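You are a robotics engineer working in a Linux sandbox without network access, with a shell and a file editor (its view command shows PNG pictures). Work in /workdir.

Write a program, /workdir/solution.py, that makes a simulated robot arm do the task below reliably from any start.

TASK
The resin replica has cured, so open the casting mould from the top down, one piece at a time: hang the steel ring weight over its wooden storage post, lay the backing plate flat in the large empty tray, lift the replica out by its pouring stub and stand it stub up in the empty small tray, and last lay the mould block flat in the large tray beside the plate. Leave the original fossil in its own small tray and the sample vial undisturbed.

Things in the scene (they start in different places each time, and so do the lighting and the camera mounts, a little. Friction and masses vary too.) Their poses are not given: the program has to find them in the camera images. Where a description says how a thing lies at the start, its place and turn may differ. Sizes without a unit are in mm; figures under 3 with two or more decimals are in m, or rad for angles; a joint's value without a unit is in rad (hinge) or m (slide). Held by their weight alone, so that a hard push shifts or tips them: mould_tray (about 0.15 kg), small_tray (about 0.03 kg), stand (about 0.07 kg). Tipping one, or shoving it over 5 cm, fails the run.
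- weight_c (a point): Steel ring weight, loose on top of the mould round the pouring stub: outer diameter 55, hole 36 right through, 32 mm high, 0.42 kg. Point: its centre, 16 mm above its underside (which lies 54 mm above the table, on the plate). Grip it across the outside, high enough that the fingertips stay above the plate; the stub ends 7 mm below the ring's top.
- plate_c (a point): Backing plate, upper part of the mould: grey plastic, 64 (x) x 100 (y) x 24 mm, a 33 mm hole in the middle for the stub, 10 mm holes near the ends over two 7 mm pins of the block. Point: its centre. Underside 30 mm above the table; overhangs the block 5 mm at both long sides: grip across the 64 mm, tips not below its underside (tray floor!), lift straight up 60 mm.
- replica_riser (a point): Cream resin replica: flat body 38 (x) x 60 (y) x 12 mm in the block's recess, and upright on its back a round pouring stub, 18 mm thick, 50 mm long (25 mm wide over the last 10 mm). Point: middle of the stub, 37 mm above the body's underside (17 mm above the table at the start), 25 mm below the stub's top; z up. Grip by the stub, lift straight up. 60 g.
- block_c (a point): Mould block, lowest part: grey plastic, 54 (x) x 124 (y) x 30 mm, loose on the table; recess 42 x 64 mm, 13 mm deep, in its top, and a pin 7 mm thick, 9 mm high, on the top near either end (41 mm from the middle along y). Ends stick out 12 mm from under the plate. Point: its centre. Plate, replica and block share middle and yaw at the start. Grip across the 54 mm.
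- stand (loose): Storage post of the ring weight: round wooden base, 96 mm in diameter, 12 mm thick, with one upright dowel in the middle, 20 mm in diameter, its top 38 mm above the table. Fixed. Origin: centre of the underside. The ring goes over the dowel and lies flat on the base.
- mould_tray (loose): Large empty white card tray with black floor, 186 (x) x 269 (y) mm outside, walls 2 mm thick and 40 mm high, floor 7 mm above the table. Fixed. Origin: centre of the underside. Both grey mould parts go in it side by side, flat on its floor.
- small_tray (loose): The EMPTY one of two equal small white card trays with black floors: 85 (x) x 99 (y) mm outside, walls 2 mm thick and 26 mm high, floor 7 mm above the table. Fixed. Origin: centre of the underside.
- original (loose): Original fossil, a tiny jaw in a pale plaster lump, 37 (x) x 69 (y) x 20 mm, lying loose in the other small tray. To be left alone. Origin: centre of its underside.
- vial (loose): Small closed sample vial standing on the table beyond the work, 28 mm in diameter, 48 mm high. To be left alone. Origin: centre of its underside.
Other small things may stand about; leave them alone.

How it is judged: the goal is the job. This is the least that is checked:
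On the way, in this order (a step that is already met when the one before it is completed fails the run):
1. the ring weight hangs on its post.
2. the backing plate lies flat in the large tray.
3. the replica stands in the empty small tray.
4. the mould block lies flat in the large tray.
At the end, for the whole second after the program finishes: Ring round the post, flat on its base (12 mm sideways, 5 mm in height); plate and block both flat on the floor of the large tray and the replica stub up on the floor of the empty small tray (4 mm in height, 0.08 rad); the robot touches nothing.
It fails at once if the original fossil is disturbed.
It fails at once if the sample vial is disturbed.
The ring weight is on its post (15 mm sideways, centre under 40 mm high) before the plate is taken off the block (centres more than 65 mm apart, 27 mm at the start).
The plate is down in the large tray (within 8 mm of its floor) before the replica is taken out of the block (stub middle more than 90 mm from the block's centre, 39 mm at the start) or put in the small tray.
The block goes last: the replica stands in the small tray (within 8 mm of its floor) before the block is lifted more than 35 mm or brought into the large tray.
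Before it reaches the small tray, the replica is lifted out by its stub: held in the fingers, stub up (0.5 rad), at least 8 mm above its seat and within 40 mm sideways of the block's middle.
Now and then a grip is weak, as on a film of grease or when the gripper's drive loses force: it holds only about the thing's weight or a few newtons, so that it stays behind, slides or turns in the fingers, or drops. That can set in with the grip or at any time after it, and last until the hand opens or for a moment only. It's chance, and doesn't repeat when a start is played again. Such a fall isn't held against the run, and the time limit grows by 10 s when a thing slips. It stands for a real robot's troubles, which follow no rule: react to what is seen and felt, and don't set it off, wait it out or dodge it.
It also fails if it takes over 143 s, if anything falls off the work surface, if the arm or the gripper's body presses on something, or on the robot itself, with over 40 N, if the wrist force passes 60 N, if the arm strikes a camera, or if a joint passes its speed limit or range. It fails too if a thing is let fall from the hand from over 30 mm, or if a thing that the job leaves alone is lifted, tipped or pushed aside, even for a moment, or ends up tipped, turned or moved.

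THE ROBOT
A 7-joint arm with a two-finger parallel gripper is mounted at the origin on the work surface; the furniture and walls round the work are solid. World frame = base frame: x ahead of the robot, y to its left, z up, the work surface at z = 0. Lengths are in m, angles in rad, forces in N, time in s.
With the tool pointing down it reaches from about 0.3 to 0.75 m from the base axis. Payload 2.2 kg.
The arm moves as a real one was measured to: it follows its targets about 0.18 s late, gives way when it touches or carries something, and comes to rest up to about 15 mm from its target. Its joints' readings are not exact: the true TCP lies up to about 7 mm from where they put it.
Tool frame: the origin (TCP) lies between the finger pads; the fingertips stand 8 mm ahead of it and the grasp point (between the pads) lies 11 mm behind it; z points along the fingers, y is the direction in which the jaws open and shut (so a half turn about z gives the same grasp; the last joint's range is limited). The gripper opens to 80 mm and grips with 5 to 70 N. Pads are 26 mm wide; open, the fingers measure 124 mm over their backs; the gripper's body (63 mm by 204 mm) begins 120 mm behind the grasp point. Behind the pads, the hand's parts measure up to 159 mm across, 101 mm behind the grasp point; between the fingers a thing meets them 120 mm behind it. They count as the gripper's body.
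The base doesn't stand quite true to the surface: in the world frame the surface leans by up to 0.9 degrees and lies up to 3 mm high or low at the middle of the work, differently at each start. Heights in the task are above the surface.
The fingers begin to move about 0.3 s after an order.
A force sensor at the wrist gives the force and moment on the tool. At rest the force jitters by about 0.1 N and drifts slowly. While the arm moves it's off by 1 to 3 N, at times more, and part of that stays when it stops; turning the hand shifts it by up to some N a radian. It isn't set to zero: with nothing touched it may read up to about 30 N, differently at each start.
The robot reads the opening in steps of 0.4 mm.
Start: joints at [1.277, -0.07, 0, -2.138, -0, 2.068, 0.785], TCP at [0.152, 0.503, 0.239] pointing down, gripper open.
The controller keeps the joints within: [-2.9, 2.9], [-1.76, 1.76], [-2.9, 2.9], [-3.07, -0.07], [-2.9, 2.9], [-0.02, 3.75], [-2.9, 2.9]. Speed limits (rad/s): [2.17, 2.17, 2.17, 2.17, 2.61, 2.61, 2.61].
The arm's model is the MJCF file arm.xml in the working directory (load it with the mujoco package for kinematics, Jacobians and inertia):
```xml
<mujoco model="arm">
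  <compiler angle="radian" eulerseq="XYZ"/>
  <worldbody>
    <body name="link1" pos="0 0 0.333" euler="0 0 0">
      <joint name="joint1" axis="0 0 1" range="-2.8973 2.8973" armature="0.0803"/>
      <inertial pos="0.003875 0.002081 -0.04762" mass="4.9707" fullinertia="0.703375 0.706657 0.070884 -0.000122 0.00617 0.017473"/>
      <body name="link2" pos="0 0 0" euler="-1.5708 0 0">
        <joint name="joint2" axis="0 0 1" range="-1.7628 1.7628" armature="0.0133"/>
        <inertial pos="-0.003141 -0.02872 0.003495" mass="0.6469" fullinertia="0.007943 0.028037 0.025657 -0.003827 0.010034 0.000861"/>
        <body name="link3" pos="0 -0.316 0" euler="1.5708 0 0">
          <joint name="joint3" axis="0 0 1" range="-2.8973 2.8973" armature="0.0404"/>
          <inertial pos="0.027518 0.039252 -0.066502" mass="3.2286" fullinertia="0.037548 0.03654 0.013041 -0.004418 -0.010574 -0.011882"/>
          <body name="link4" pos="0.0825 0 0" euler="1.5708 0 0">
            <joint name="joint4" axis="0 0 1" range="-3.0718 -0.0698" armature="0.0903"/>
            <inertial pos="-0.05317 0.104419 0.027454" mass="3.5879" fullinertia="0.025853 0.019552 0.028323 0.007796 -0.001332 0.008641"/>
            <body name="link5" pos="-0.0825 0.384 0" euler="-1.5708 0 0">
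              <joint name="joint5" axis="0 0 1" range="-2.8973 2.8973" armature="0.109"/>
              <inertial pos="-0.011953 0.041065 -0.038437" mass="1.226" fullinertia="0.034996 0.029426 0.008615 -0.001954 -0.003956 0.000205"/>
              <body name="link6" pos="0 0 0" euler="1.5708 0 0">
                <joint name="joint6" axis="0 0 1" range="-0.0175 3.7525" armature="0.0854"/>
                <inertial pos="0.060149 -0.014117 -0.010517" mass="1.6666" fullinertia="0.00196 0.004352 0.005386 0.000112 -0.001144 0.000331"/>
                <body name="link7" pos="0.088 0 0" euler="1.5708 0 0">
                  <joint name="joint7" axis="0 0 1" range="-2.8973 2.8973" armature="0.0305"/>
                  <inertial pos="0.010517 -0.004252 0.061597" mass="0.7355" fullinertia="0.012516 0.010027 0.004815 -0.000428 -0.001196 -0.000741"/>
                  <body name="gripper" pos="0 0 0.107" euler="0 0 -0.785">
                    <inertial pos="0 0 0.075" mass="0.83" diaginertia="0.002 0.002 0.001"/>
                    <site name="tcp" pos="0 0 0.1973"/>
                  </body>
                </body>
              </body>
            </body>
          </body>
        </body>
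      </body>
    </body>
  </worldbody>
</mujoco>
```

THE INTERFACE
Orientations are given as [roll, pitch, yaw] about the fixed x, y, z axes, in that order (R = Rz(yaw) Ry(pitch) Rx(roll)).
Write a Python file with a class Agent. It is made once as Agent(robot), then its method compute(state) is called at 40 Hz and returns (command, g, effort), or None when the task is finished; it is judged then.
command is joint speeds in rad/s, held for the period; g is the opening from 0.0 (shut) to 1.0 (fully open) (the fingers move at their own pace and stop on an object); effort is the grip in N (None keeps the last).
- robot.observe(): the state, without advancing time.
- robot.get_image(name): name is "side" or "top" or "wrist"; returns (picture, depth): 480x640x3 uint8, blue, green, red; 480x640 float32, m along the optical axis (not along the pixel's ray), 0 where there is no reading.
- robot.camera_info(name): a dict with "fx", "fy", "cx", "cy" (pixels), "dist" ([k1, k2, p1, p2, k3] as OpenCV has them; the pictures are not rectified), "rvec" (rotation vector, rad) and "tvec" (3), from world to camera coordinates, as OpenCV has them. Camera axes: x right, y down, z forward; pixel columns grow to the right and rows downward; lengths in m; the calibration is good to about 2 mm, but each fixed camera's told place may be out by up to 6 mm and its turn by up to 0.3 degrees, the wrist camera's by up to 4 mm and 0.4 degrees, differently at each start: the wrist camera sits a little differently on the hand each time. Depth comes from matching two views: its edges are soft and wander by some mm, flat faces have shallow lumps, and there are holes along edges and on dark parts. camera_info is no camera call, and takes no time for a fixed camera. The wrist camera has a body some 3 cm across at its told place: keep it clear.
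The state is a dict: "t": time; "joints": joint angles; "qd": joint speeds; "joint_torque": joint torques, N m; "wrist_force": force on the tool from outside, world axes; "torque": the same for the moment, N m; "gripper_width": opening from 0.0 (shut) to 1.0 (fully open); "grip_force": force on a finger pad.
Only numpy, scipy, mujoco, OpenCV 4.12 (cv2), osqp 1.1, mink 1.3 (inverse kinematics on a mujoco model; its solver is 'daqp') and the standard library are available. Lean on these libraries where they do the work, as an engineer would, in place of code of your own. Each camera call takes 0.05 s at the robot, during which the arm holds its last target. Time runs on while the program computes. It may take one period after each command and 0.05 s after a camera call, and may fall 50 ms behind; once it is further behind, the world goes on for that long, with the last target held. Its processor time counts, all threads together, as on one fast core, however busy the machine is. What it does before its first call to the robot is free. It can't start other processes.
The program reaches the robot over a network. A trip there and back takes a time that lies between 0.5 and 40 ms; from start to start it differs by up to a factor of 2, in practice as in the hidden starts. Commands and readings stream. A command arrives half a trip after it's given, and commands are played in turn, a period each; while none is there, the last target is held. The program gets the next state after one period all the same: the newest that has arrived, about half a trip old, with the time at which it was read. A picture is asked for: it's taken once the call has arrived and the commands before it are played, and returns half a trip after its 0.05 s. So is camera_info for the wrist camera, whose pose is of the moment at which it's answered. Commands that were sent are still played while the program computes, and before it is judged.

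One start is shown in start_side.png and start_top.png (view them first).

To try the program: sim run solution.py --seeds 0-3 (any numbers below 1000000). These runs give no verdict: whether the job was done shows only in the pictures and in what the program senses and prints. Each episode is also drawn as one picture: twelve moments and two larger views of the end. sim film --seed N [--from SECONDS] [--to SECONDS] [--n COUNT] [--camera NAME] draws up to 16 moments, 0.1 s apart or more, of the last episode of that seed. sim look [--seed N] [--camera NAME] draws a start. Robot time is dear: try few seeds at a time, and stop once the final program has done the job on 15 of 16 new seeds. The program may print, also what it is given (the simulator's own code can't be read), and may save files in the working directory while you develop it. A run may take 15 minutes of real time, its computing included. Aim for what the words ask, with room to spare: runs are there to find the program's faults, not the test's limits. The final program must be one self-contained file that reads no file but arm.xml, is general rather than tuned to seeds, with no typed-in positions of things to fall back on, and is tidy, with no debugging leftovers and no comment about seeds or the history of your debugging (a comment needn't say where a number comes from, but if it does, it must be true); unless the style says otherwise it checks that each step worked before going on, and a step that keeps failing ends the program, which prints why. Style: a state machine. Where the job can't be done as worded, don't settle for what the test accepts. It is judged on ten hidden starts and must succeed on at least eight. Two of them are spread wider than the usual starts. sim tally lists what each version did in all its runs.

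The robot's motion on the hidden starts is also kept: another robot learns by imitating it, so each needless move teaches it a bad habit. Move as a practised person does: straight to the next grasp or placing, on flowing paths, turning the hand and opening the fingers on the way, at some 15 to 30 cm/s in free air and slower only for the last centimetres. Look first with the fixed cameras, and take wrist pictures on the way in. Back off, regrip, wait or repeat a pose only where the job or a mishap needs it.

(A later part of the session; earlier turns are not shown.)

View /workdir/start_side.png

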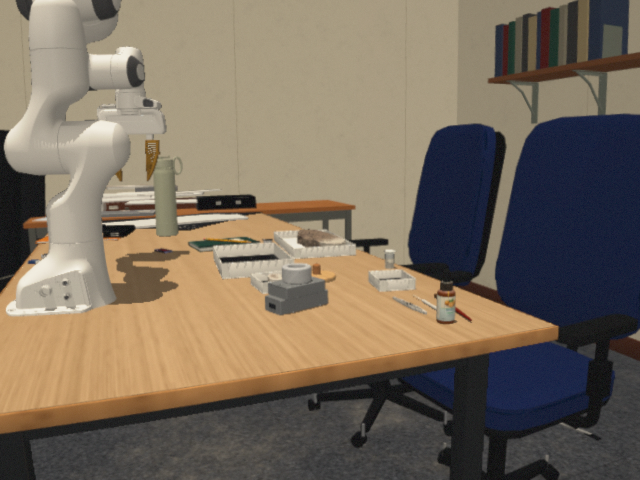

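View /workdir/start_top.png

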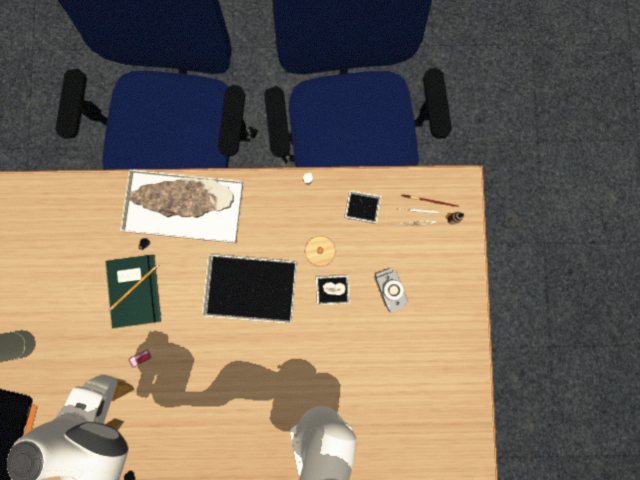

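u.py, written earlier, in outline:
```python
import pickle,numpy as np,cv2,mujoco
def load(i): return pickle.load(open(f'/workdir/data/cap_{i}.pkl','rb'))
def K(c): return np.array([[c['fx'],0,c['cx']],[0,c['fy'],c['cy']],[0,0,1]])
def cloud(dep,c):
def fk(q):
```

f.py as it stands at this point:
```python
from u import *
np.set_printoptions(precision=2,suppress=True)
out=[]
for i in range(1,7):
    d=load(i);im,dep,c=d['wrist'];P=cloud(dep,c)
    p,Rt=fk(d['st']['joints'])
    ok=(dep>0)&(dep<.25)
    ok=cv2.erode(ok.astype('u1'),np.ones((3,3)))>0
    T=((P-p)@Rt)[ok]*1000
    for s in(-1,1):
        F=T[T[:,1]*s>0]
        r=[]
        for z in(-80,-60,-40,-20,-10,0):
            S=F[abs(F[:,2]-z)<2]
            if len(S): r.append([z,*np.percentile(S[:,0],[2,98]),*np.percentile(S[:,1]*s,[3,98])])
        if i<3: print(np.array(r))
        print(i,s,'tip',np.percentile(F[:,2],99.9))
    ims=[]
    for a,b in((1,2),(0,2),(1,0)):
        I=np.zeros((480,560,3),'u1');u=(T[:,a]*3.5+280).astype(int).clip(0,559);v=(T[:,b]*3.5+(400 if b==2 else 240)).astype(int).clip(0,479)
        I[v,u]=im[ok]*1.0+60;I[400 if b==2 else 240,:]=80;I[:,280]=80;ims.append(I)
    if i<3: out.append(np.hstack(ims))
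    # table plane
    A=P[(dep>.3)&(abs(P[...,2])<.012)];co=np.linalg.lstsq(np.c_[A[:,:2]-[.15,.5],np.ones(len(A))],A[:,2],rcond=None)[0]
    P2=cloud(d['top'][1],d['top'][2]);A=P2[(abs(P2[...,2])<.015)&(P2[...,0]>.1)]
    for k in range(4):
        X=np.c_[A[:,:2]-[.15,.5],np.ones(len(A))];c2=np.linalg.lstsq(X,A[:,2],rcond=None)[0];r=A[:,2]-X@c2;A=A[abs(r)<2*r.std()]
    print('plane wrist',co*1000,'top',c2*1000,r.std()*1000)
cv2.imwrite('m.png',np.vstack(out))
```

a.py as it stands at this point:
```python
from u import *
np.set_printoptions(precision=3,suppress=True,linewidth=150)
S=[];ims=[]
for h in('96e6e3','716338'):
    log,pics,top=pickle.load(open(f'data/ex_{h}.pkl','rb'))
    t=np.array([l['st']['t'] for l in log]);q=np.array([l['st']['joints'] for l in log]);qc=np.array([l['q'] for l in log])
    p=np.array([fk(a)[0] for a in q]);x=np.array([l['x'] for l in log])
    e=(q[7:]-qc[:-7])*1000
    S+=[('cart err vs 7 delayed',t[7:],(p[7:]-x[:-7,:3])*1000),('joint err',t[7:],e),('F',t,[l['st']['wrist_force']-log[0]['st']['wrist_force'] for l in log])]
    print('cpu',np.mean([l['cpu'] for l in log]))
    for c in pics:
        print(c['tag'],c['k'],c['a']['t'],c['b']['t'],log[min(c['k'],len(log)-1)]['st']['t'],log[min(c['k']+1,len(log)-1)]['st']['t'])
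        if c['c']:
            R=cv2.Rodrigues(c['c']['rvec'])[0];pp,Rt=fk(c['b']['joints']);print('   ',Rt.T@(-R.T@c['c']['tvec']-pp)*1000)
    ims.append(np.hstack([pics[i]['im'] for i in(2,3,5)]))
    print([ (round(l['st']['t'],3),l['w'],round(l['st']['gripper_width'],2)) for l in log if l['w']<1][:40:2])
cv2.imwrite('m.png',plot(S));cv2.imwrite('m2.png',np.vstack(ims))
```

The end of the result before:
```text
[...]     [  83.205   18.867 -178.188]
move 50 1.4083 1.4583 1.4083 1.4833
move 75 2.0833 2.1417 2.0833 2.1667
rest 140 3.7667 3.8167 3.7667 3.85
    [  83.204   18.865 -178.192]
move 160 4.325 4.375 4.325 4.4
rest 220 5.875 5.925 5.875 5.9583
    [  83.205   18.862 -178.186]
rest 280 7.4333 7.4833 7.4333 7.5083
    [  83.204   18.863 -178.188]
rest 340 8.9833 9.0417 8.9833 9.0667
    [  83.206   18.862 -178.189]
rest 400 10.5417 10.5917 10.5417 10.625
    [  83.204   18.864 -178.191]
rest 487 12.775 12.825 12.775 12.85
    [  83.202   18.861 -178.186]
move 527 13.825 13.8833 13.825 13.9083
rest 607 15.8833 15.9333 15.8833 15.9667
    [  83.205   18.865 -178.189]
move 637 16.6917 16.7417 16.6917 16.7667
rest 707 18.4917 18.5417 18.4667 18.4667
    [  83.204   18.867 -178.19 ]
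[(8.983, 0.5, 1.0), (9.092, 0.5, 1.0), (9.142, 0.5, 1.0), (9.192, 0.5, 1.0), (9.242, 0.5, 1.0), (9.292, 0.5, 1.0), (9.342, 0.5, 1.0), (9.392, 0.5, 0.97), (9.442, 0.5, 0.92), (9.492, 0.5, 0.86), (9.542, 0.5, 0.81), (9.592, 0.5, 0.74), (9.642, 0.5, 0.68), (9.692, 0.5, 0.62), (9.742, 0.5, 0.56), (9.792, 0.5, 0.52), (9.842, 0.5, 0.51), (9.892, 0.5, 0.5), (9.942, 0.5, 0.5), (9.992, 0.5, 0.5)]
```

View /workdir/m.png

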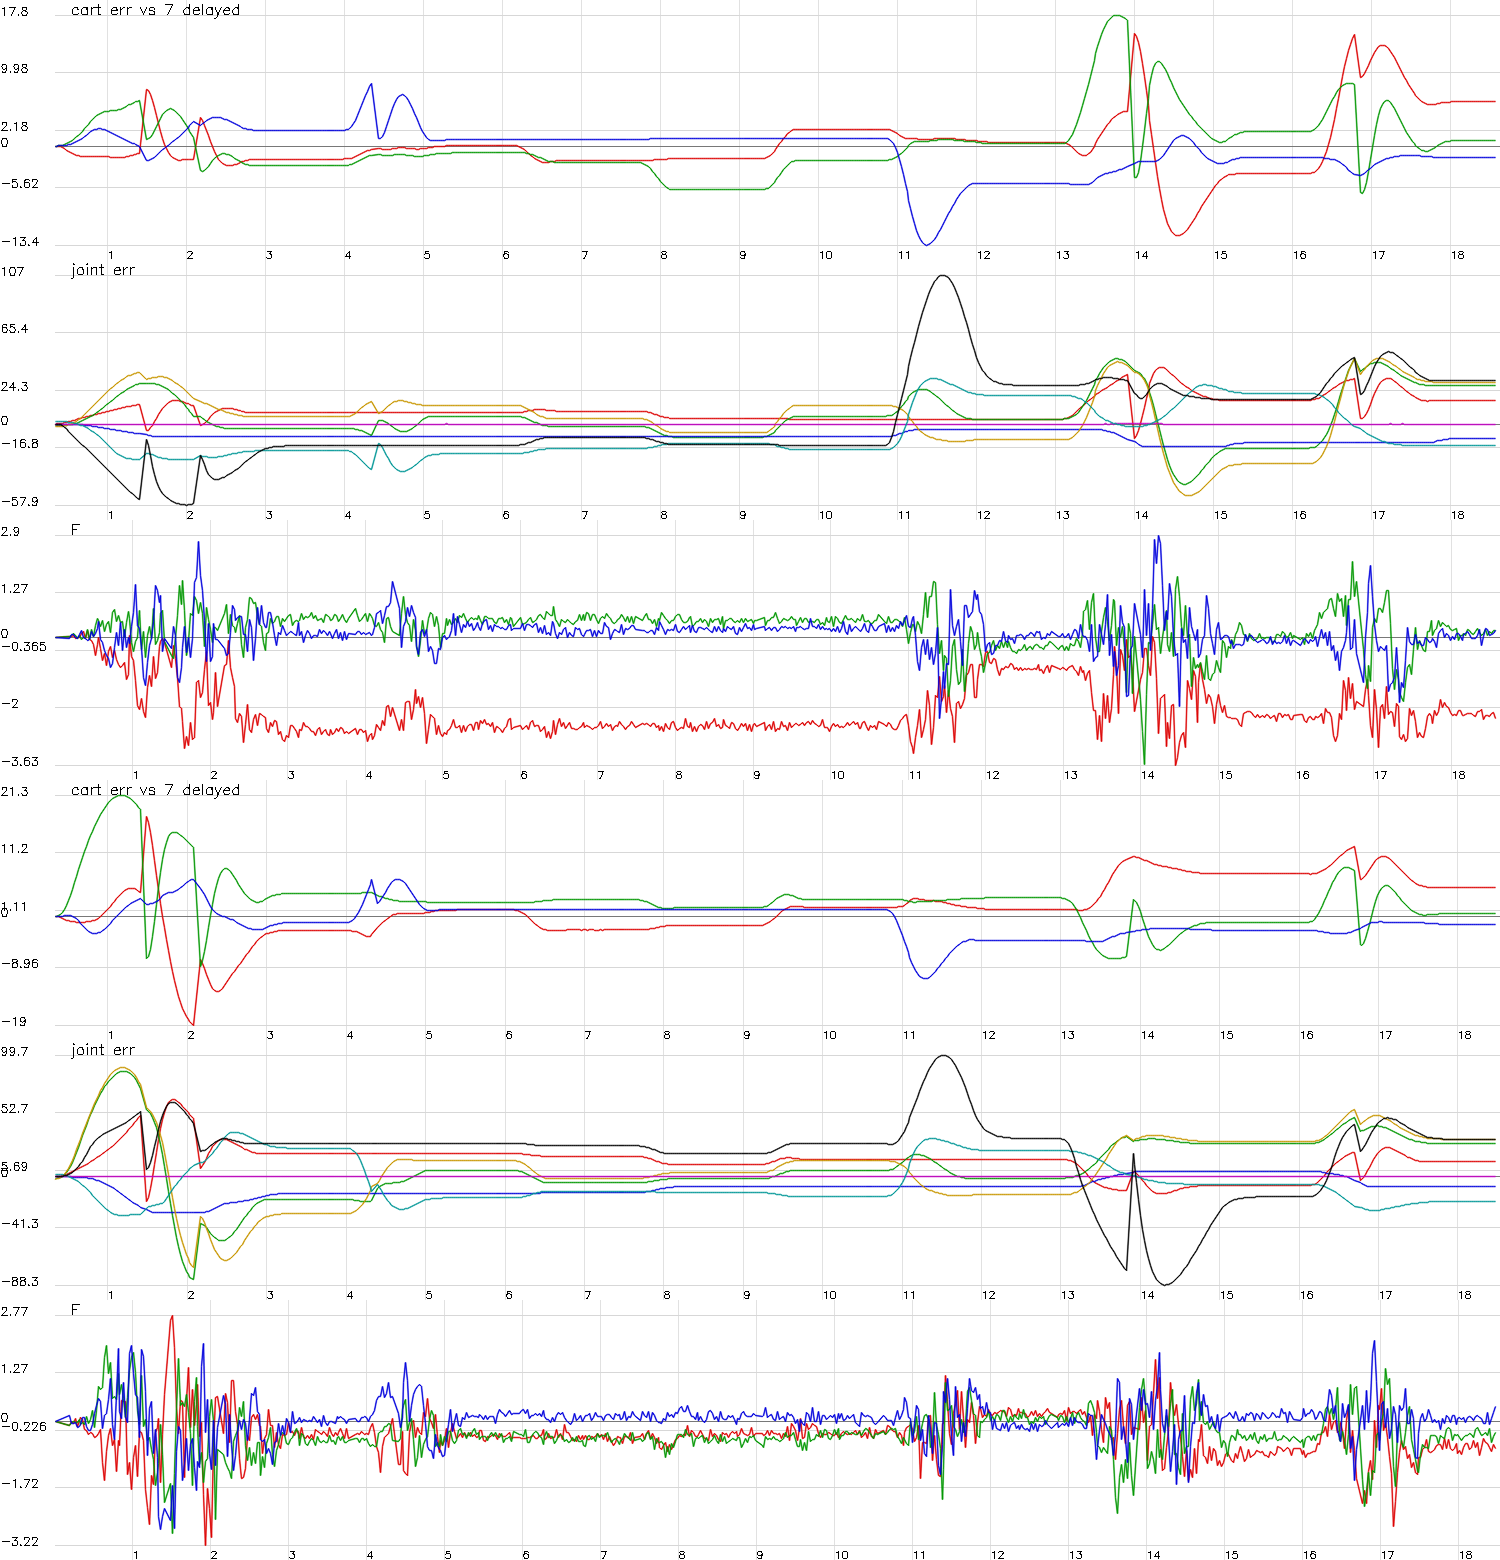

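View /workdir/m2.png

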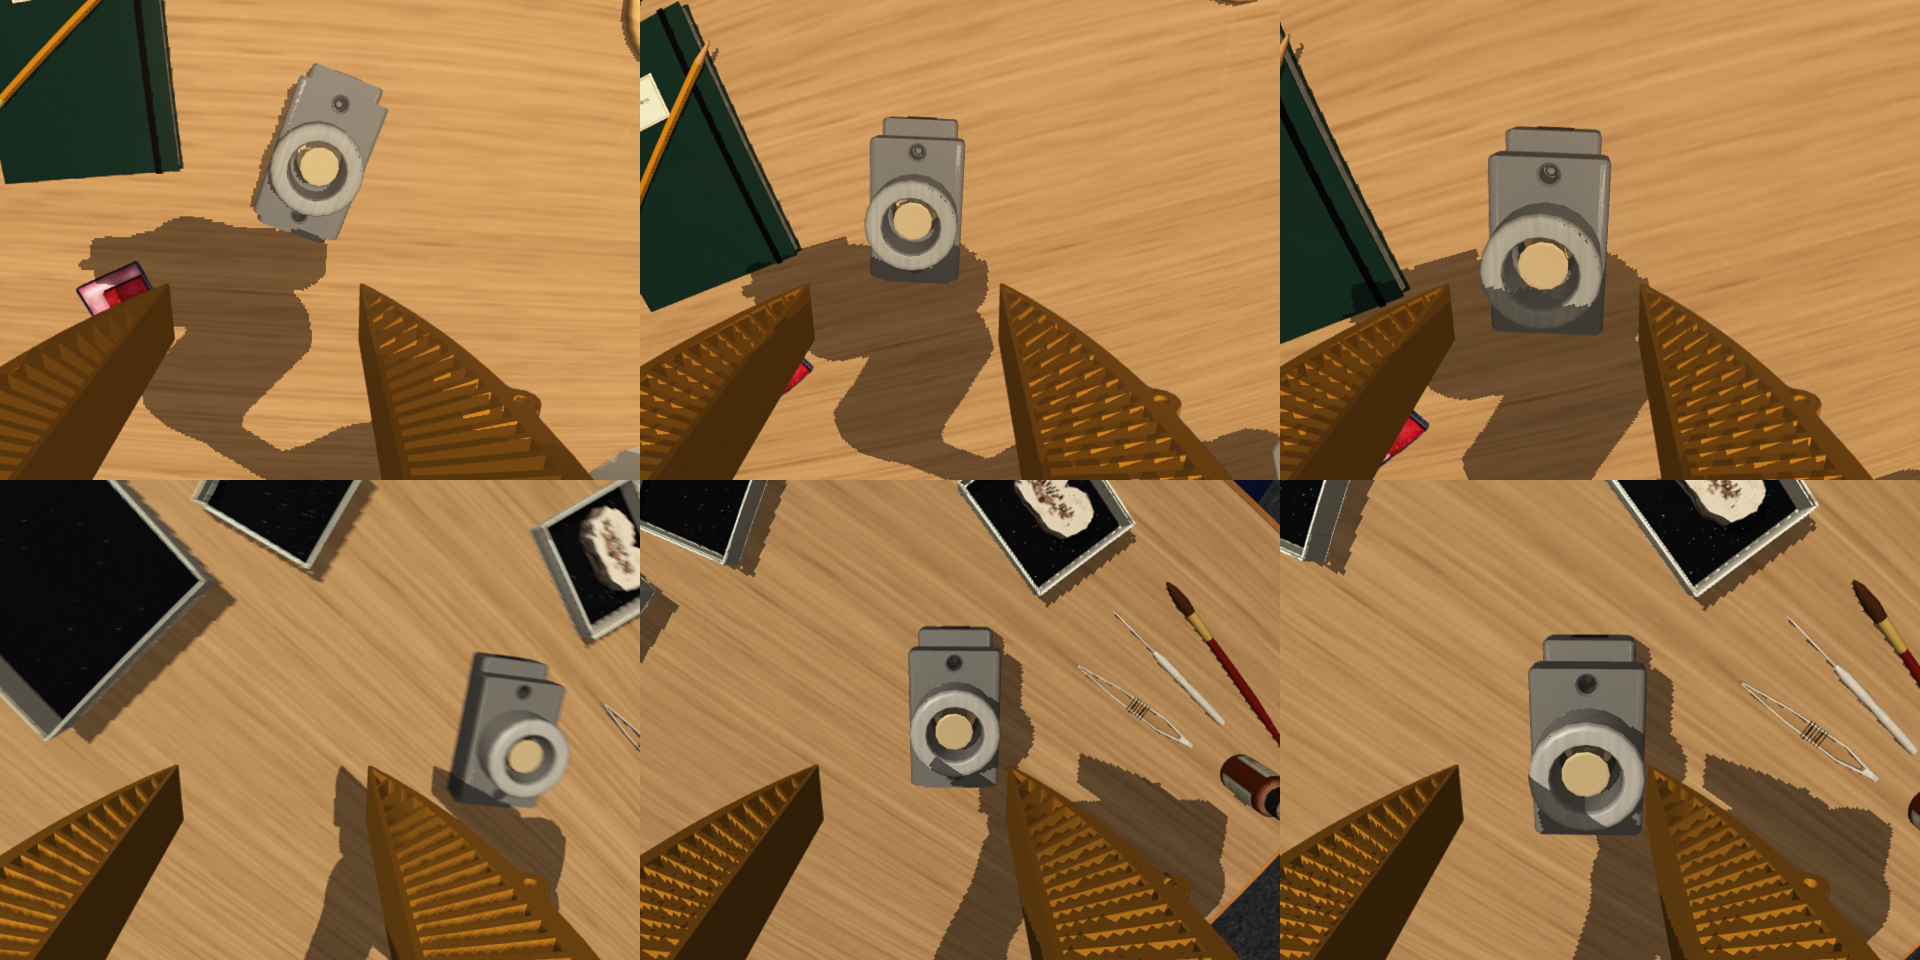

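```bash
cd /workdir; cat > id.py <<'E'
from u import *
from scipy.optimize import least_squares
np.set_printoptions(precision=3,suppress=True,linewidth=150)
data=[]
for h in('96e6e3','716338'):
    log,pics,top=pickle.load(open(f'data/ex_{h}.pkl','rb'))
    t=np.array([l['st']['t'] for l in log]);q=np.array([l['st']['joints'] for l in log]);qc=np.array([l['q'] for l in log])
    ts=t.copy()
    for c in pics:
        if c['k']<len(log): ts[c['k']]=t[c['k']+1]-.025 if c['k']+1<len(log) else ts[c['k']]
    data.append((t,ts,q,qc))
mm=mujoco.MjModel.from_xml_path('arm.xml');mm.opt.gravity[:]=0;mm.opt.timestep=1/240;mm.opt.integrator=3
mm.dof_solref[:]=[.01,1];mm.dof_solimp[:,:2]=[.99,.999]
class Arm:
    def __init__(s,p,q):
        s.d=mujoco.MjData(mm);s.d.qpos[:]=q;s.p=p;mm.dof_frictionloss[:]=p[14:21];mm.dof_damping[:]=p[7:14];s.J=np.zeros((6,7));mujoco.mj_forward(mm,s.d)
    def step(s,qc):
        p,d,J=s.p,s.d,s.J
        mujoco.mj_jacSite(mm,d,J[:3],J[3:],0);e=qc-d.qpos
        d.qfrc_applied[:]=p[:7]*e+J.T@(np.repeat(p[21:23],3)*(J@e)-np.repeat(p[23:25],3)*(J@d.qvel))
        mujoco.mj_step(mm,d)
def sim(p,t,ts,q,qc):
    a=Arm(p,q[0]);T=np.arange(t[0],t[-1],1/240);Q=[]
    tt=np.c_[ts,ts+.0249].ravel();qq=np.stack([np.r_[qc[:1],qc[:-1]],qc],1).reshape(-1,7)
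    C=np.array([np.interp(T-p[25],tt,qq[:,j]) for j in range(7)]).T
    for c in C: Q.append(a.d.qpos.copy());a.step(c)
    Q=np.array(Q);return np.array([np.interp(t,T,Q[:,j]) for j in range(7)]).T
p0=np.r_[40,30,50,25,35,25,10, 4,6,5,5,3,2,1, .6,.6,.6,.6,.4,.4,.3, 400,15,37,2,.05]
if __name__=='__main__':
    for D in data:
        f=lambda x:np.r_[((sim(p0*np.exp(x),*D)-D[2])*1000)[::3].ravel(),x*3]
        print(f(p0*0).std())
        r=least_squares(f,p0*0,diff_step=None,max_nfev=15,jac=lambda x:(lambda f0:np.array([(f(x+.02*e)-f0)/.02 for e in np.eye(len(x))]).T)(f(x)))
        print(r.fun.std(),p0*np.exp(r.x));np.save('data/p%d.npy'%len(D[0]),p0*np.exp(r.x))
E
time python id.py
```

```text
10.122576127656783
2.2366833046757755 [ 90.883  26.943 113.325  34.902 795.011  42.362   2.358  12.428   6.236   2.25    6.27    2.975   4.994   1.028   1.863   1.062   1.414   1.276
   0.779   0.95    0.58  371.844  26.309  27.512   2.865   0.067]
11.673492503458807
2.0711087267622457 [ 25.887  33.023  63.525   9.176  36.615  51.783   4.884   5.301   5.42    3.685   4.352   2.92    7.663   0.751   0.804   1.056   0.854   0.657
   1.67    0.838   0.198 281.106   2.337  28.527   0.352   0.034]

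real	0m40.907s
user	0m47.339s
sys	0m0.108s
```

```bash
cd /workdir; cat > tune.py <<'E'
from id import *
import mink,glob,itertools
DT=.025
def mj(u): u=np.clip(u,0,1);return u**3*(10-15*u+6*u*u)
strokes=[(0,2.9,[.35,-.6,0,-1.5]),(1.8,1.8,[0,0,-.17,0]),(2.9,.5,[.005,-.004,0,.02]),(4.2,1.,[0,0,.09,0]),(4.8,1.6,[.1,.25,0,.8]),(6.1,1.3,[0,0,-.12,0]),(6.4,.5,[-.004,-.003,0,0])]
q0=np.array([1.277,-.07,0,-2.138,0,2.068,.785])
c=mink.Configuration(m);c.update(q0);x0=np.r_[c.data.site_xpos[0],1.277]
ft=mink.FrameTask('tcp','site',1,.3,lm_damping=1e-4);pt=mink.PostureTask(m,[0,0,.02,0,0,0,0]);pt.set_target(q0)
X=[];QR=[]
for k in range(340):
    x=x0+sum(np.array(d)*mj((k*DT-a)/T) for a,T,d in strokes);X.append(x)
    ft.set_target(mink.SE3.from_rotation_and_translation(mink.SO3.from_rpy_radians(np.pi,0,x[3]),x[:3]))
    c.integrate_inplace(mink.solve_ik(c,[ft,pt],DT,'daqp',1e-6),DT);QR.append(c.q.copy())
X=np.array(X);QR=np.array(QR)
def run(p,kp,ki,lead,ff,nd,extra):
    a=Arm(p,q0);I=np.zeros(7);C=[q0]*12;Q=[];fr=np.zeros(7)
    dl=int(round((p[25]+extra)*240));hist=[q0]*(dl+1);cmd=q0
    for k in range(len(QR)):
        q=a.d.qpos.copy();Q.append(q);v=(QR[k]-QR[max(k-1,0)])/DT
        e=QR[max(k-nd,0)]-q;I+=ki*e*DT
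        fr+=(np.sign(v)*ff*np.array([1,1,1,1,1,1.5,2])-fr)*np.minimum(abs(v)*DT/.004,.3)
        new=QR[k]+lead*v+kp*e+I+fr
        for j in range(6): hist.append(cmd+(new-cmd)*(j+1)/6);a.step(hist[-1-dl])
        cmd=new
    P=np.array([fk(q)[0] for q in Q]);E=(P[nd:]-X[:-nd,:3])*1000
    return E,(np.array(Q)[nd:]-QR[:-nd])*1000
PS=[p0]+[np.load(f) for f in glob.glob('data/p*.npy')]
idx=np.r_[128:190,275:330]
if __name__=='__main__':
  R=[]
  for kp,ki,lead,ff,nd in itertools.product((.5,1,1.5,2),(2,4,7),(0,.05,.1),(0,.008),(3,5,7)):
    r=[run(p,kp,ki,lead,ff,nd,ex) for p in PS for ex in(0,.03)]
    R.append((np.mean([np.sqrt((E[idx]**2).sum(1).mean()) for E,_ in r]),max(abs(E[idx,:2]).max() for E,_ in r),max(abs(E).max() for E,_ in r),kp,ki,lead,ff,nd))
  R.sort();print(np.array(R[:25]));print(np.array([r for r in R if r[6]==0][:8]))
  S=[]
  for p in PS:
    E,J=run(p,*R[0][3:],.03);S+=[('c',np.arange(len(E))*DT,E),('j',np.arange(len(E))*DT,J)]
  cv2.imwrite('m.png',plot(S,h=200))
E
time python tune.py
```

View /workdir/m.png

```text
[[ 2.166  2.936 10.133  1.     4.     0.05   0.     7.   ]
 [ 2.372  4.674  9.702  1.     2.     0.05   0.     7.   ]
 [ 2.395  3.248  9.957  1.     4.     0.1    0.     5.   ]
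 [ 2.404  3.403  7.33   1.     4.     0.05   0.008  7.   ]
 [ 2.531  3.754  9.316  1.     4.     0.     0.008  7.   ]
 [ 2.531  4.335 11.341  0.5    4.     0.     0.008  7.   ]
 [ 2.573  4.665  8.994  0.5    4.     0.05   0.008  7.   ]
 [ 2.592  3.476  9.402  1.5    4.     0.05   0.008  7.   ]
 [ 2.634  4.826  7.901  1.5    2.     0.05   0.008  7.   ]
 [ 2.661  3.722  8.873  1.     4.     0.05   0.008  5.   ]
 [ 2.668  4.282  7.908  1.5    2.     0.05   0.     7.   ]
 [ 2.678  4.181  8.872  1.     4.     0.1    0.008  5.   ]
 [ 2.707  4.871  9.569  1.     2.     0.1    0.     5.   ]
 [ 2.748  4.282  7.887  1.     2.     0.05   0.008  7.   ]
 [ 2.818  5.161 12.724  0.5    4.     0.05   0.008  5.   ]
 [ 2.868  4.453 10.293  0.5    4.     0.05   0.     7.   ]
 [ 2.873  4.164  8.685  1.5    2.     0.1    0.     5.   ]
 [ 2.892  2.667  9.355  1.5    2.     0.     0.008  7.   ]
 [ 2.921  2.872 14.706  1.     4.     0.     0.     7.   ]
 [ 2.927  3.715 11.052  1.     4.     0.1    0.     7.   ]
 [ 2.937  5.046 12.052  0.5    2.     0.05   0.     7.   ]
 [ 2.954  2.446  9.929  1.     2.     0.     0.008  7.   ]
 [ 3.02   2.88  14.595  1.     4.     0.05   0.     5.   ]
 [ 3.054  4.022  9.781  1.5    2.     0.1    0.008  5.   ]
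 [ 3.085  5.744  9.646  1.5    4.     0.1    0.008  5.   ]]
[[ 2.166  2.936 10.133  1.     4.     0.05   0.     7.   ]
 [ 2.372  4.674  9.702  1.     2.     0.05   0.     7.   ]
 [ 2.395  3.248  9.957  1.     4.     0.1    0.     5.   ]
 [ 2.668  4.282  7.908  1.5    2.     0.05   0.     7.   ]
 [ 2.707  4.871  9.569  1.     2.     0.1    0.     5.   ]
 [ 2.868  4.453 10.293  0.5    4.     0.05   0.     7.   ]
 [ 2.873  4.164  8.685  1.5    2.     0.1    0.     5.   ]
 [ 2.921  2.872 14.706  1.     4.     0.     0.     7.   ]]
WARNING: Nan, Inf or huge value in QACC at DOF 2. The simulation is unstable. Time = 6.0292.

WARNING: Nan, Inf or huge value in QACC at DOF 3. The simulation is unstable. Time = 6.1583.

WARNING: Nan, Inf or huge value in QACC at DOF 2. The simulation is unstable. Time = 6.1500.

WARNING: Nan, Inf or huge value in QACC at DOF 5. The simulation is unstable. Time = 6.9292.

WARNING: Nan, Inf or huge value in QACC at DOF 0. The simulation is unstable. Time = 8.1042.

WARNING: Nan, Inf or huge value in QACC at DOF 0. The simulation is unstable. Time = 7.9333.

WARNING: Nan, Inf or huge value in QACC at DOF 0. The simulation is unstable. Time = 8.4833.

WARNING: Nan, Inf or huge value in QACC at DOF 1. The simulation is unstable. Time = 8.0542.

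WARNING: Nan, Inf or huge value in QACC at DOF 0. The simulation is unstable. Time = 6.1625.

WARNING: Nan, Inf or huge value in QACC at DOF 0. The simulation is unstable. Time = 7.3500.


real	0m37.438s
user	0m37.526s
sys	0m0.135s
```

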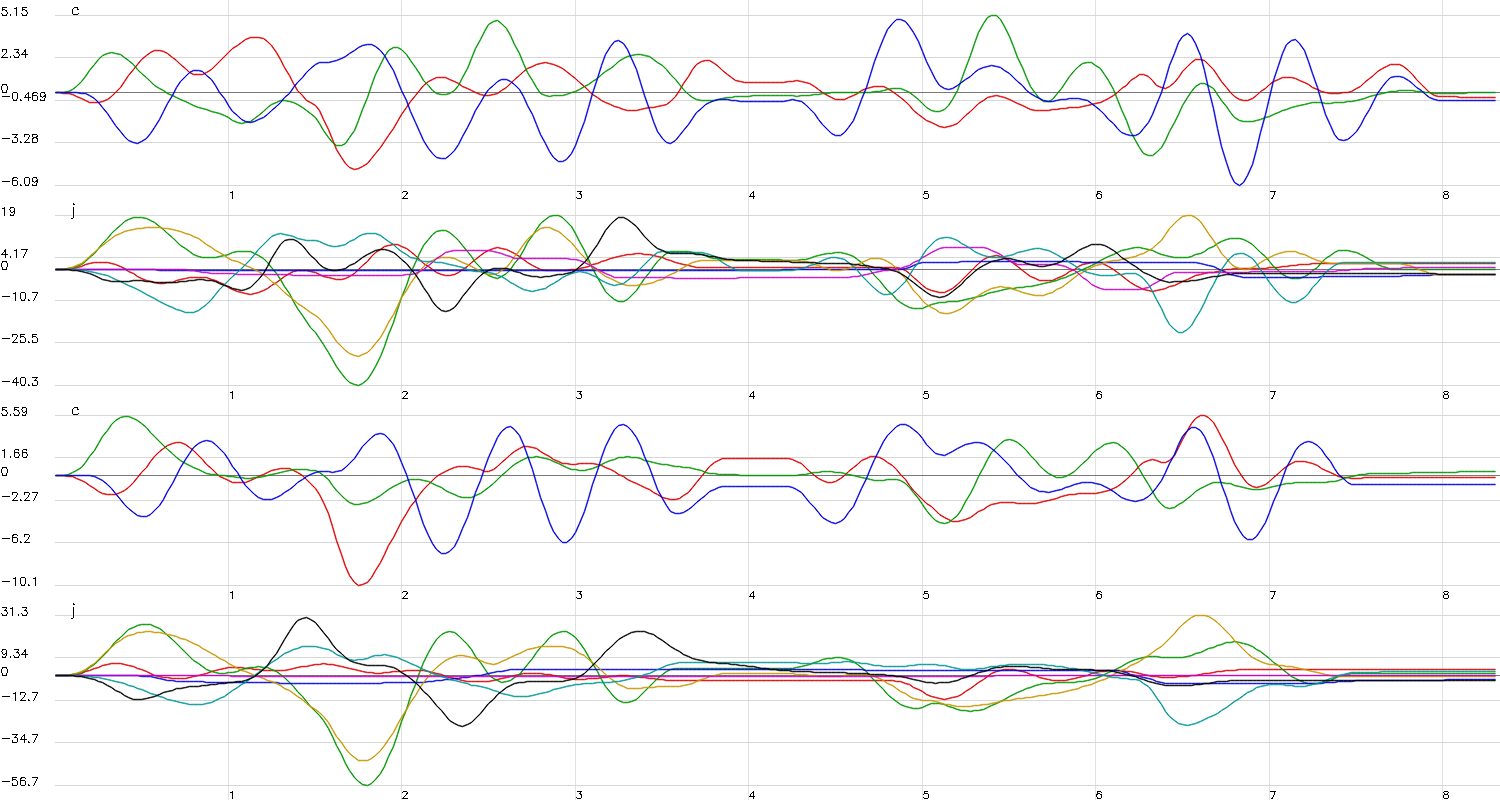

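```bash
cd /workdir; rm -f MUJOCO_LOG.TXT; cat > tune2.py <<'E'
from tune import *
from scipy.optimize import minimize
V=np.gradient(QR,DT,axis=0);V=np.diff(np.r_[QR[:1],QR],axis=0)/DT;A=np.diff(np.r_[V[:1],V],axis=0)/DT
def run(p,kp,ki,kd,lead,acc,ff,nd,extra):
    a=Arm(p,q0);I=np.zeros(7);Q=[];fr=np.zeros(7)
    dl=int(round((p[25]+extra)*240));hist=[q0]*(dl+1);cmd=q0
    for k in range(len(QR)):
        q=a.d.qpos.copy();Q.append(q);v=V[k];kk=max(k-nd,0)
        e=QR[kk]-q;I+=ki*e*DT
        fr+=(np.sign(v)*ff*np.array([1,1,1,1,1,1.5,2])-fr)*np.minimum(abs(v)*DT/.004,.3)
        new=QR[k]+lead*v+acc*A[k]+kp*e+I+fr+kd*(V[kk]-a.d.qvel)
        for j in range(6): hist.append(cmd+(new-cmd)*(j+1)/6);a.step(hist[-1-dl])
        cmd=new
    P=np.array([fk(q)[0] for q in Q]);E=(P[nd:]-X[:-nd,:3])*1000
    return E,(np.array(Q)[nd:]-QR[:-nd])*1000
sc=np.array([1,4,.1,.05,.01,.008])
def cost(x,nd,mask):
    r=[run(p,*(x*sc*mask),nd,ex)[0] for p in PS for ex in(0,.025)]
    return np.mean([np.sqrt((E[idx]**2).sum(1).mean())+.3*np.sqrt((E**2).sum(1).mean()) for E in r])
for nd,mask in((6,[1,1,1,1,0,0]),(6,[1,1,1,1,1,1]),(7,[1,1,1,1,0,0])):
    r=minimize(cost,np.array([1,1,.7,1,.5,.5]),(nd,np.array(mask)),method='Nelder-Mead',options=dict(maxfev=150,initial_simplex=np.array([1,1,.7,1,.5,.5])+np.r_[np.zeros((1,6)),np.eye(6)*.4]));print(nd,r.fun,r.x*sc*mask)
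S=[]
for p in PS:
    E,J=run(p,*r.x*sc*mask,nd,.025);S+=[('c',np.arange(len(E))*DT,E)]
cv2.imwrite('m.png',plot(S,h=200))
E
python tune2.py 2>&1 | grep -v -e WARN -e '^$'
cat > a.py <<'E'
from u import *
np.set_printoptions(precision=2,suppress=True,linewidth=150)
for h in('96e6e3','716338'):
    log,pics,top=pickle.load(open(f'data/ex_{h}.pkl','rb'))
    c=pics[0]['c'];R=cv2.Rodrigues(c['rvec'])[0];pp,Rt=fk(pics[0]['b']['joints'])
    ct=dict(c,rvec=cv2.Rodrigues(R@Rt)[0],tvec=R@pp+c['tvec'])
    t=np.array([l['st']['t'] for l in log])
    for pc in pics:
        T=cloud(pc['dep'],ct);o=[]
        for key in 'ab':
            p,Rt=fk(pc[key]['joints']);P=(T@Rt.T+p)[pc['dep']>0]
            A=P[abs(P[:,2]-.006)<.02][::5]
            for k in range(8):
                X=np.c_[A[:,:2]-p[:2],np.ones(len(A))];c2=np.linalg.lstsq(X,A[:,2],rcond=None)[0];r=A[:,2]-X@c2;A=A[abs(r)<2.5*r.std()]
            h=P[:,2]-np.c_[P[:,:2]-p[:2],np.ones(len(P))]@c2
            S=P[(abs(h-.086)<.002)]
            ce=np.zeros(2)
            if len(S)>500: ce=np.array(cv2.minEnclosingCircle((S[np.linalg.norm(S[:,:2]-np.median(S[:,:2],0),axis=1)<.035,:2]*1000).astype('f4'))[0])
            o+=[p*1000,c2*1000,ce]
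        print(pc['tag'],*o[1:],round(r.std()*1000,2),np.median(h[(abs(h-.086)<.004)])*1000 if len(S)>500 else '')
E
python a.py
```

View /workdir/m.png

```text
6 2.4498862587728882 [1.397 5.107 0.093 0.066 0.    0.   ]
6 1.6389993720609475 [1.358 5.396 0.096 0.059 0.009 0.004]
7 2.303031430877159 [ 1.358  5.414  0.094  0.042  0.    -0.   ]
rest [4.31 5.63 9.7 ] [353.09 387.91] [152.13 502.84 239.9 ] [4.31 5.73 9.7 ] [353.09 387.91] 0.77 85.30034387371849
move [4.71 3.56 8.91] [353.09 389.98] [236.46 457.04 222.52] [5.3  2.56 7.04] [356.92 376.92] 0.75 85.47690121524386
move [4.93 0.8  7.65] [355.92 389.09] [318.75 400.44 209.65] [5.78 0.91 6.98] [361.16 382.57] 0.73 85.49322321301894
rest [ 5.21 -0.09  7.13] [357.8  387.46] [347.7  379.83 202.17] [ 5.2  -0.09  7.12] [357.8  387.46] 0.73 85.46914968938523
move [4.9  0.07 7.88] [357.33 387.61] [349.12 381.32 183.47] [ 4.85 -0.07  0.45] [357.45 387.71] 0.72 85.5201624726899
rest [3.4  1.53 6.86] [356.23 388.54] [349.51 381.53 125.84] [3.4  1.53 6.86] [356.23 388.54] 0.66 85.49763554379555
rest [3.52 1.43 6.84] [356.11 388.79] [351.48 380.24 125.94] [3.51 1.43 6.84] [356.1  388.79] 0.66 85.50844477878621
rest [3.44 1.52 6.85] [356.17 388.4 ] [351.76 380.53 126.05] [3.45 1.52 6.85] [356.17 388.4 ] 0.67 85.52580563602518
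rest [3.48 1.56 6.86] [355.52 386.96] [351.76 380.53 126.05] [3.48 1.56 6.86] [355.52 386.96] 0.67 85.5046734835526
rest [ 4.5  -1.42  7.17] [354.27 385.66] [349.98 382.78 194.87] [ 4.5  -1.43  7.17] [354.27 385.66] 0.72 85.51374853395293
move [ 3.8  -6.61  6.17] [353.41 385.78] [437.22 240.31 197.53] [ 3.57 -6.49  6.47] [368.83 367.59] 0.74 85.37862621697498
rest [ -1.39 -14.11   5.14] [0. 0.] [546.26   1.93 198.47] [ -1.37 -14.09   5.15] [0. 0.] 0.74 
move [ -2.5  -15.54   5.37] [0. 0.] [527.41 -69.39 195.95] [ -4.87 -15.04   5.21] [0. 0.] 0.74 
rest [-13.68 -17.55   7.76] [0. 0.] [ 456.   -199.25  198.4 ] [-13.74 -17.56   7.76] [0. 0.] 2.88 
rest [24.61 17.21  6.47] [0. 0.] [152.13 502.84 239.91] [24.66 17.29  6.47] [0. 0.] 0.77 
move [34.64  4.77  5.61] [0. 0.] [323.87 231.68 226.33] [35.49  7.27  4.4 ] [0. 0.] 2.74 
move [17.56  1.26  2.72] [ 546.68 -190.05] [470.98 -66.51 212.08] [16.54 -0.81  1.28] [ 555.74 -213.44] 2.15 85.60279241050199
rest [13.13 -9.78  0.69] [ 547.44 -193.88] [ 545.4  -173.19  198.86] [13.02 -9.89  0.67] [ 547.44 -193.88] 0.74 85.71138533089062
move [12.99 -9.65  0.62] [ 547.66 -193.97] [ 545.51 -173.28  184.29] [11.62 -9.35 -3.96] [ 548.35 -194.22] 0.73 85.72335254532116
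rest [13.7  -8.13  0.73] [ 549.07 -194.42] [ 549.05 -174.76  126.14] [13.71 -8.13  0.73] [ 549.07 -194.42] 0.67 85.74736521236694
rest [13.7  -8.14  0.72] [ 548.32 -192.71] [ 549.54 -174.26  126.22] [13.7  -8.14  0.72] [ 548.32 -192.71] 0.67 85.75000112432852
rest [13.78 -8.05  0.76] [ 548.15 -193.96] [ 550.38 -171.59  126.22] [13.79 -8.07  0.76] [ 548.15 -193.96] 0.68 85.70700818018456
rest [13.71 -8.09  0.74] [ 548.15 -191.14] [ 549.56 -174.19  126.22] [13.68 -8.09  0.73] [ 548.15 -191.14] 0.67 85.7265552033791
rest [14.33 -6.07  0.67] [ 550.09 -194.72] [ 549.16 -173.9   195.77] [14.36 -6.1   0.67] [ 550.09 -194.72] 0.74 85.75673990908247
move [15.94 -7.34  1.22] [ 550.59 -195.79] [ 559.06 -110.39  197.24] [14.54 -8.04  1.34] [ 544.67 -185.09] 0.74 85.65556253631372
rest [15.54 -7.77  2.44] [ 548.49 -189.58] [557.44  -1.05 197.59] [15.54 -7.78  2.44] [ 548.5  -189.58] 0.75 85.60622269093223
move [13.78 -9.24  1.72] [ 547.87 -190.26] [524.71 -67.84 197.71] [12.47 -8.71  2.01] [ 541.68 -202.64] 0.73 85.67704455334768
rest [  8.2  -12.01  -0.13] [ 545.67 -192.87] [ 455.02 -199.58  198.6 ] [  8.2  -12.02  -0.13] [ 545.67 -192.87] 0.73 85.82029448554462
```

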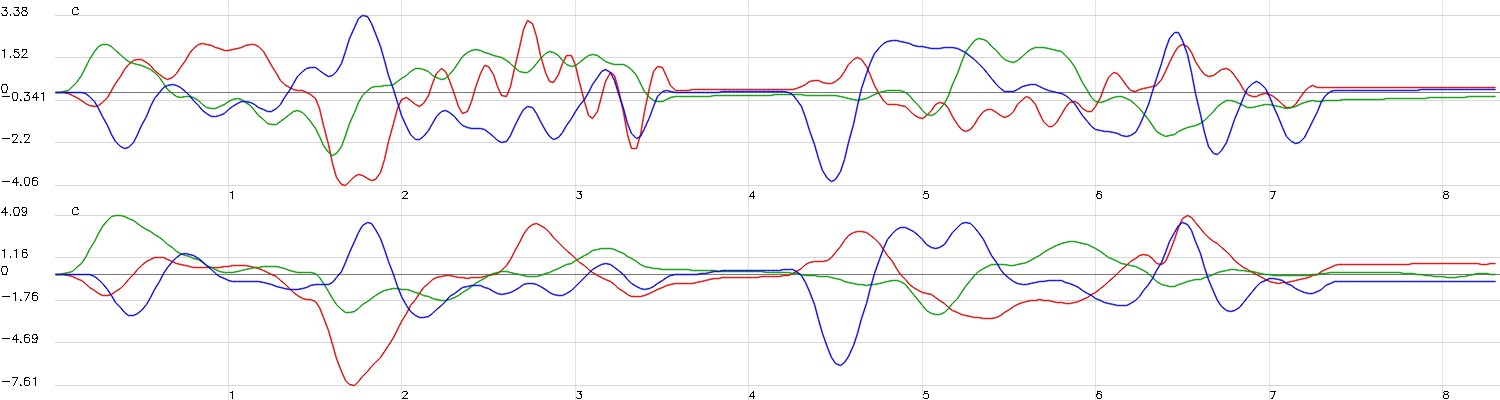

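```bash
cd /workdir; cat > f.py <<'E'
from u import *
np.set_printoptions(precision=2,suppress=True,linewidth=170)
out=[]
for i in range(1,7):
    d=load(i);im,dep,c=d['wrist']
    p,Rt=fk(d['st']['joints']);R=cv2.Rodrigues(c['rvec'])[0]
    ct=dict(c,rvec=cv2.Rodrigues(R@Rt)[0],tvec=R@p+c['tvec']);T=cloud(dep,ct)*1000
    cam=-(R@Rt).T@ct['tvec']*1000;rays=cloud(np.ones_like(dep),ct)*1000-cam
    ok=(dep>0)&(dep<.25)
    e=cv2.erode(ok.astype('u1'),np.ones((5,5)))>0
    row=[]
    sil=cv2.morphologyEx(ok.astype('u1'),cv2.MORPH_OPEN,np.ones((3,3)))>0
    for s in(-1,1):
        F=T[e&(T[...,1]*s>0)&(T[...,2]>-50)&(T[...,2]<-5)]
        yin=np.median(F[(abs(F[:,0])<6)&(F[:,1]*s<47),1])
        xf=np.percentile(F[(F[:,1]*s>yin*s+2),0],90)
        # silhouette on inner plane
        r=rays[sil&(T[...,1]*s>0)];Q=cam+r*((yin-cam[1])/r[:,1])[:,None]
        xb=np.percentile(Q[(Q[:,2]>-50)&(Q[:,2]<-5),0],.2)
        Q=cam+r*((xf-cam[0])/r[:,0])[:,None]
        zs=[np.percentile(Q[abs(Q[:,1]*s-yin*s-o)<.5,2],99.5) for o in(4,8,12,16)]
        row+=[yin,xf,xb,*zs]
    print(i,np.array(row))
    out.append(np.vstack([cv2.resize(a[260:360,x:x+70],None,fx=4,fy=4,interpolation=0) for a in(im,cv2.applyColorMap(np.clip((dep-.15)/.3*255,0,255).astype('u1'),cv2.COLORMAP_TURBO)) for x in(125,)]))
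cv2.imwrite('m.png',np.hstack(out))
print(cam,(R@Rt).T.round(5).tolist())
E
python f.py
```

View /workdir/m.png

```text
1 [-43.84  10.78 -15.02   0.45  -7.06 -14.29 -22.16  36.01  11.11 -14.18  -2.52  -9.13 -14.91 -21.44]
2 [-40.75   9.63 -16.03   0.04  -4.27 -12.89 -19.98  39.57   9.38 -17.43  -0.99  -4.47 -15.71 -21.91]
3 [-41.17  12.48 -13.1    0.09  -7.92 -14.52 -22.55  38.99  12.65 -13.82  -2.17  -9.84 -14.74 -24.66]
4 [-41.41  12.62 -12.89   3.71  -4.15  -9.87 -20.11  38.97  13.14 -13.91   4.19  -3.46  -9.6  -20.51]
5 [-40.32  15.41  -9.94   0.43  -4.61 -13.58 -18.99  39.83  15.12 -12.24   1.    -5.65 -11.6  -21.47]
6 [-40.01  12.05 -13.4   -2.63 -10.06 -17.84 -25.14  40.08  12.36 -13.09  -1.88 -10.16 -16.32 -24.06]
[  83.21   18.86 -178.18] [[4e-05, -0.96002, -0.27994], [1.0, -0.00021, 0.00088], [-0.0009, -0.27994, 0.96002]]
```

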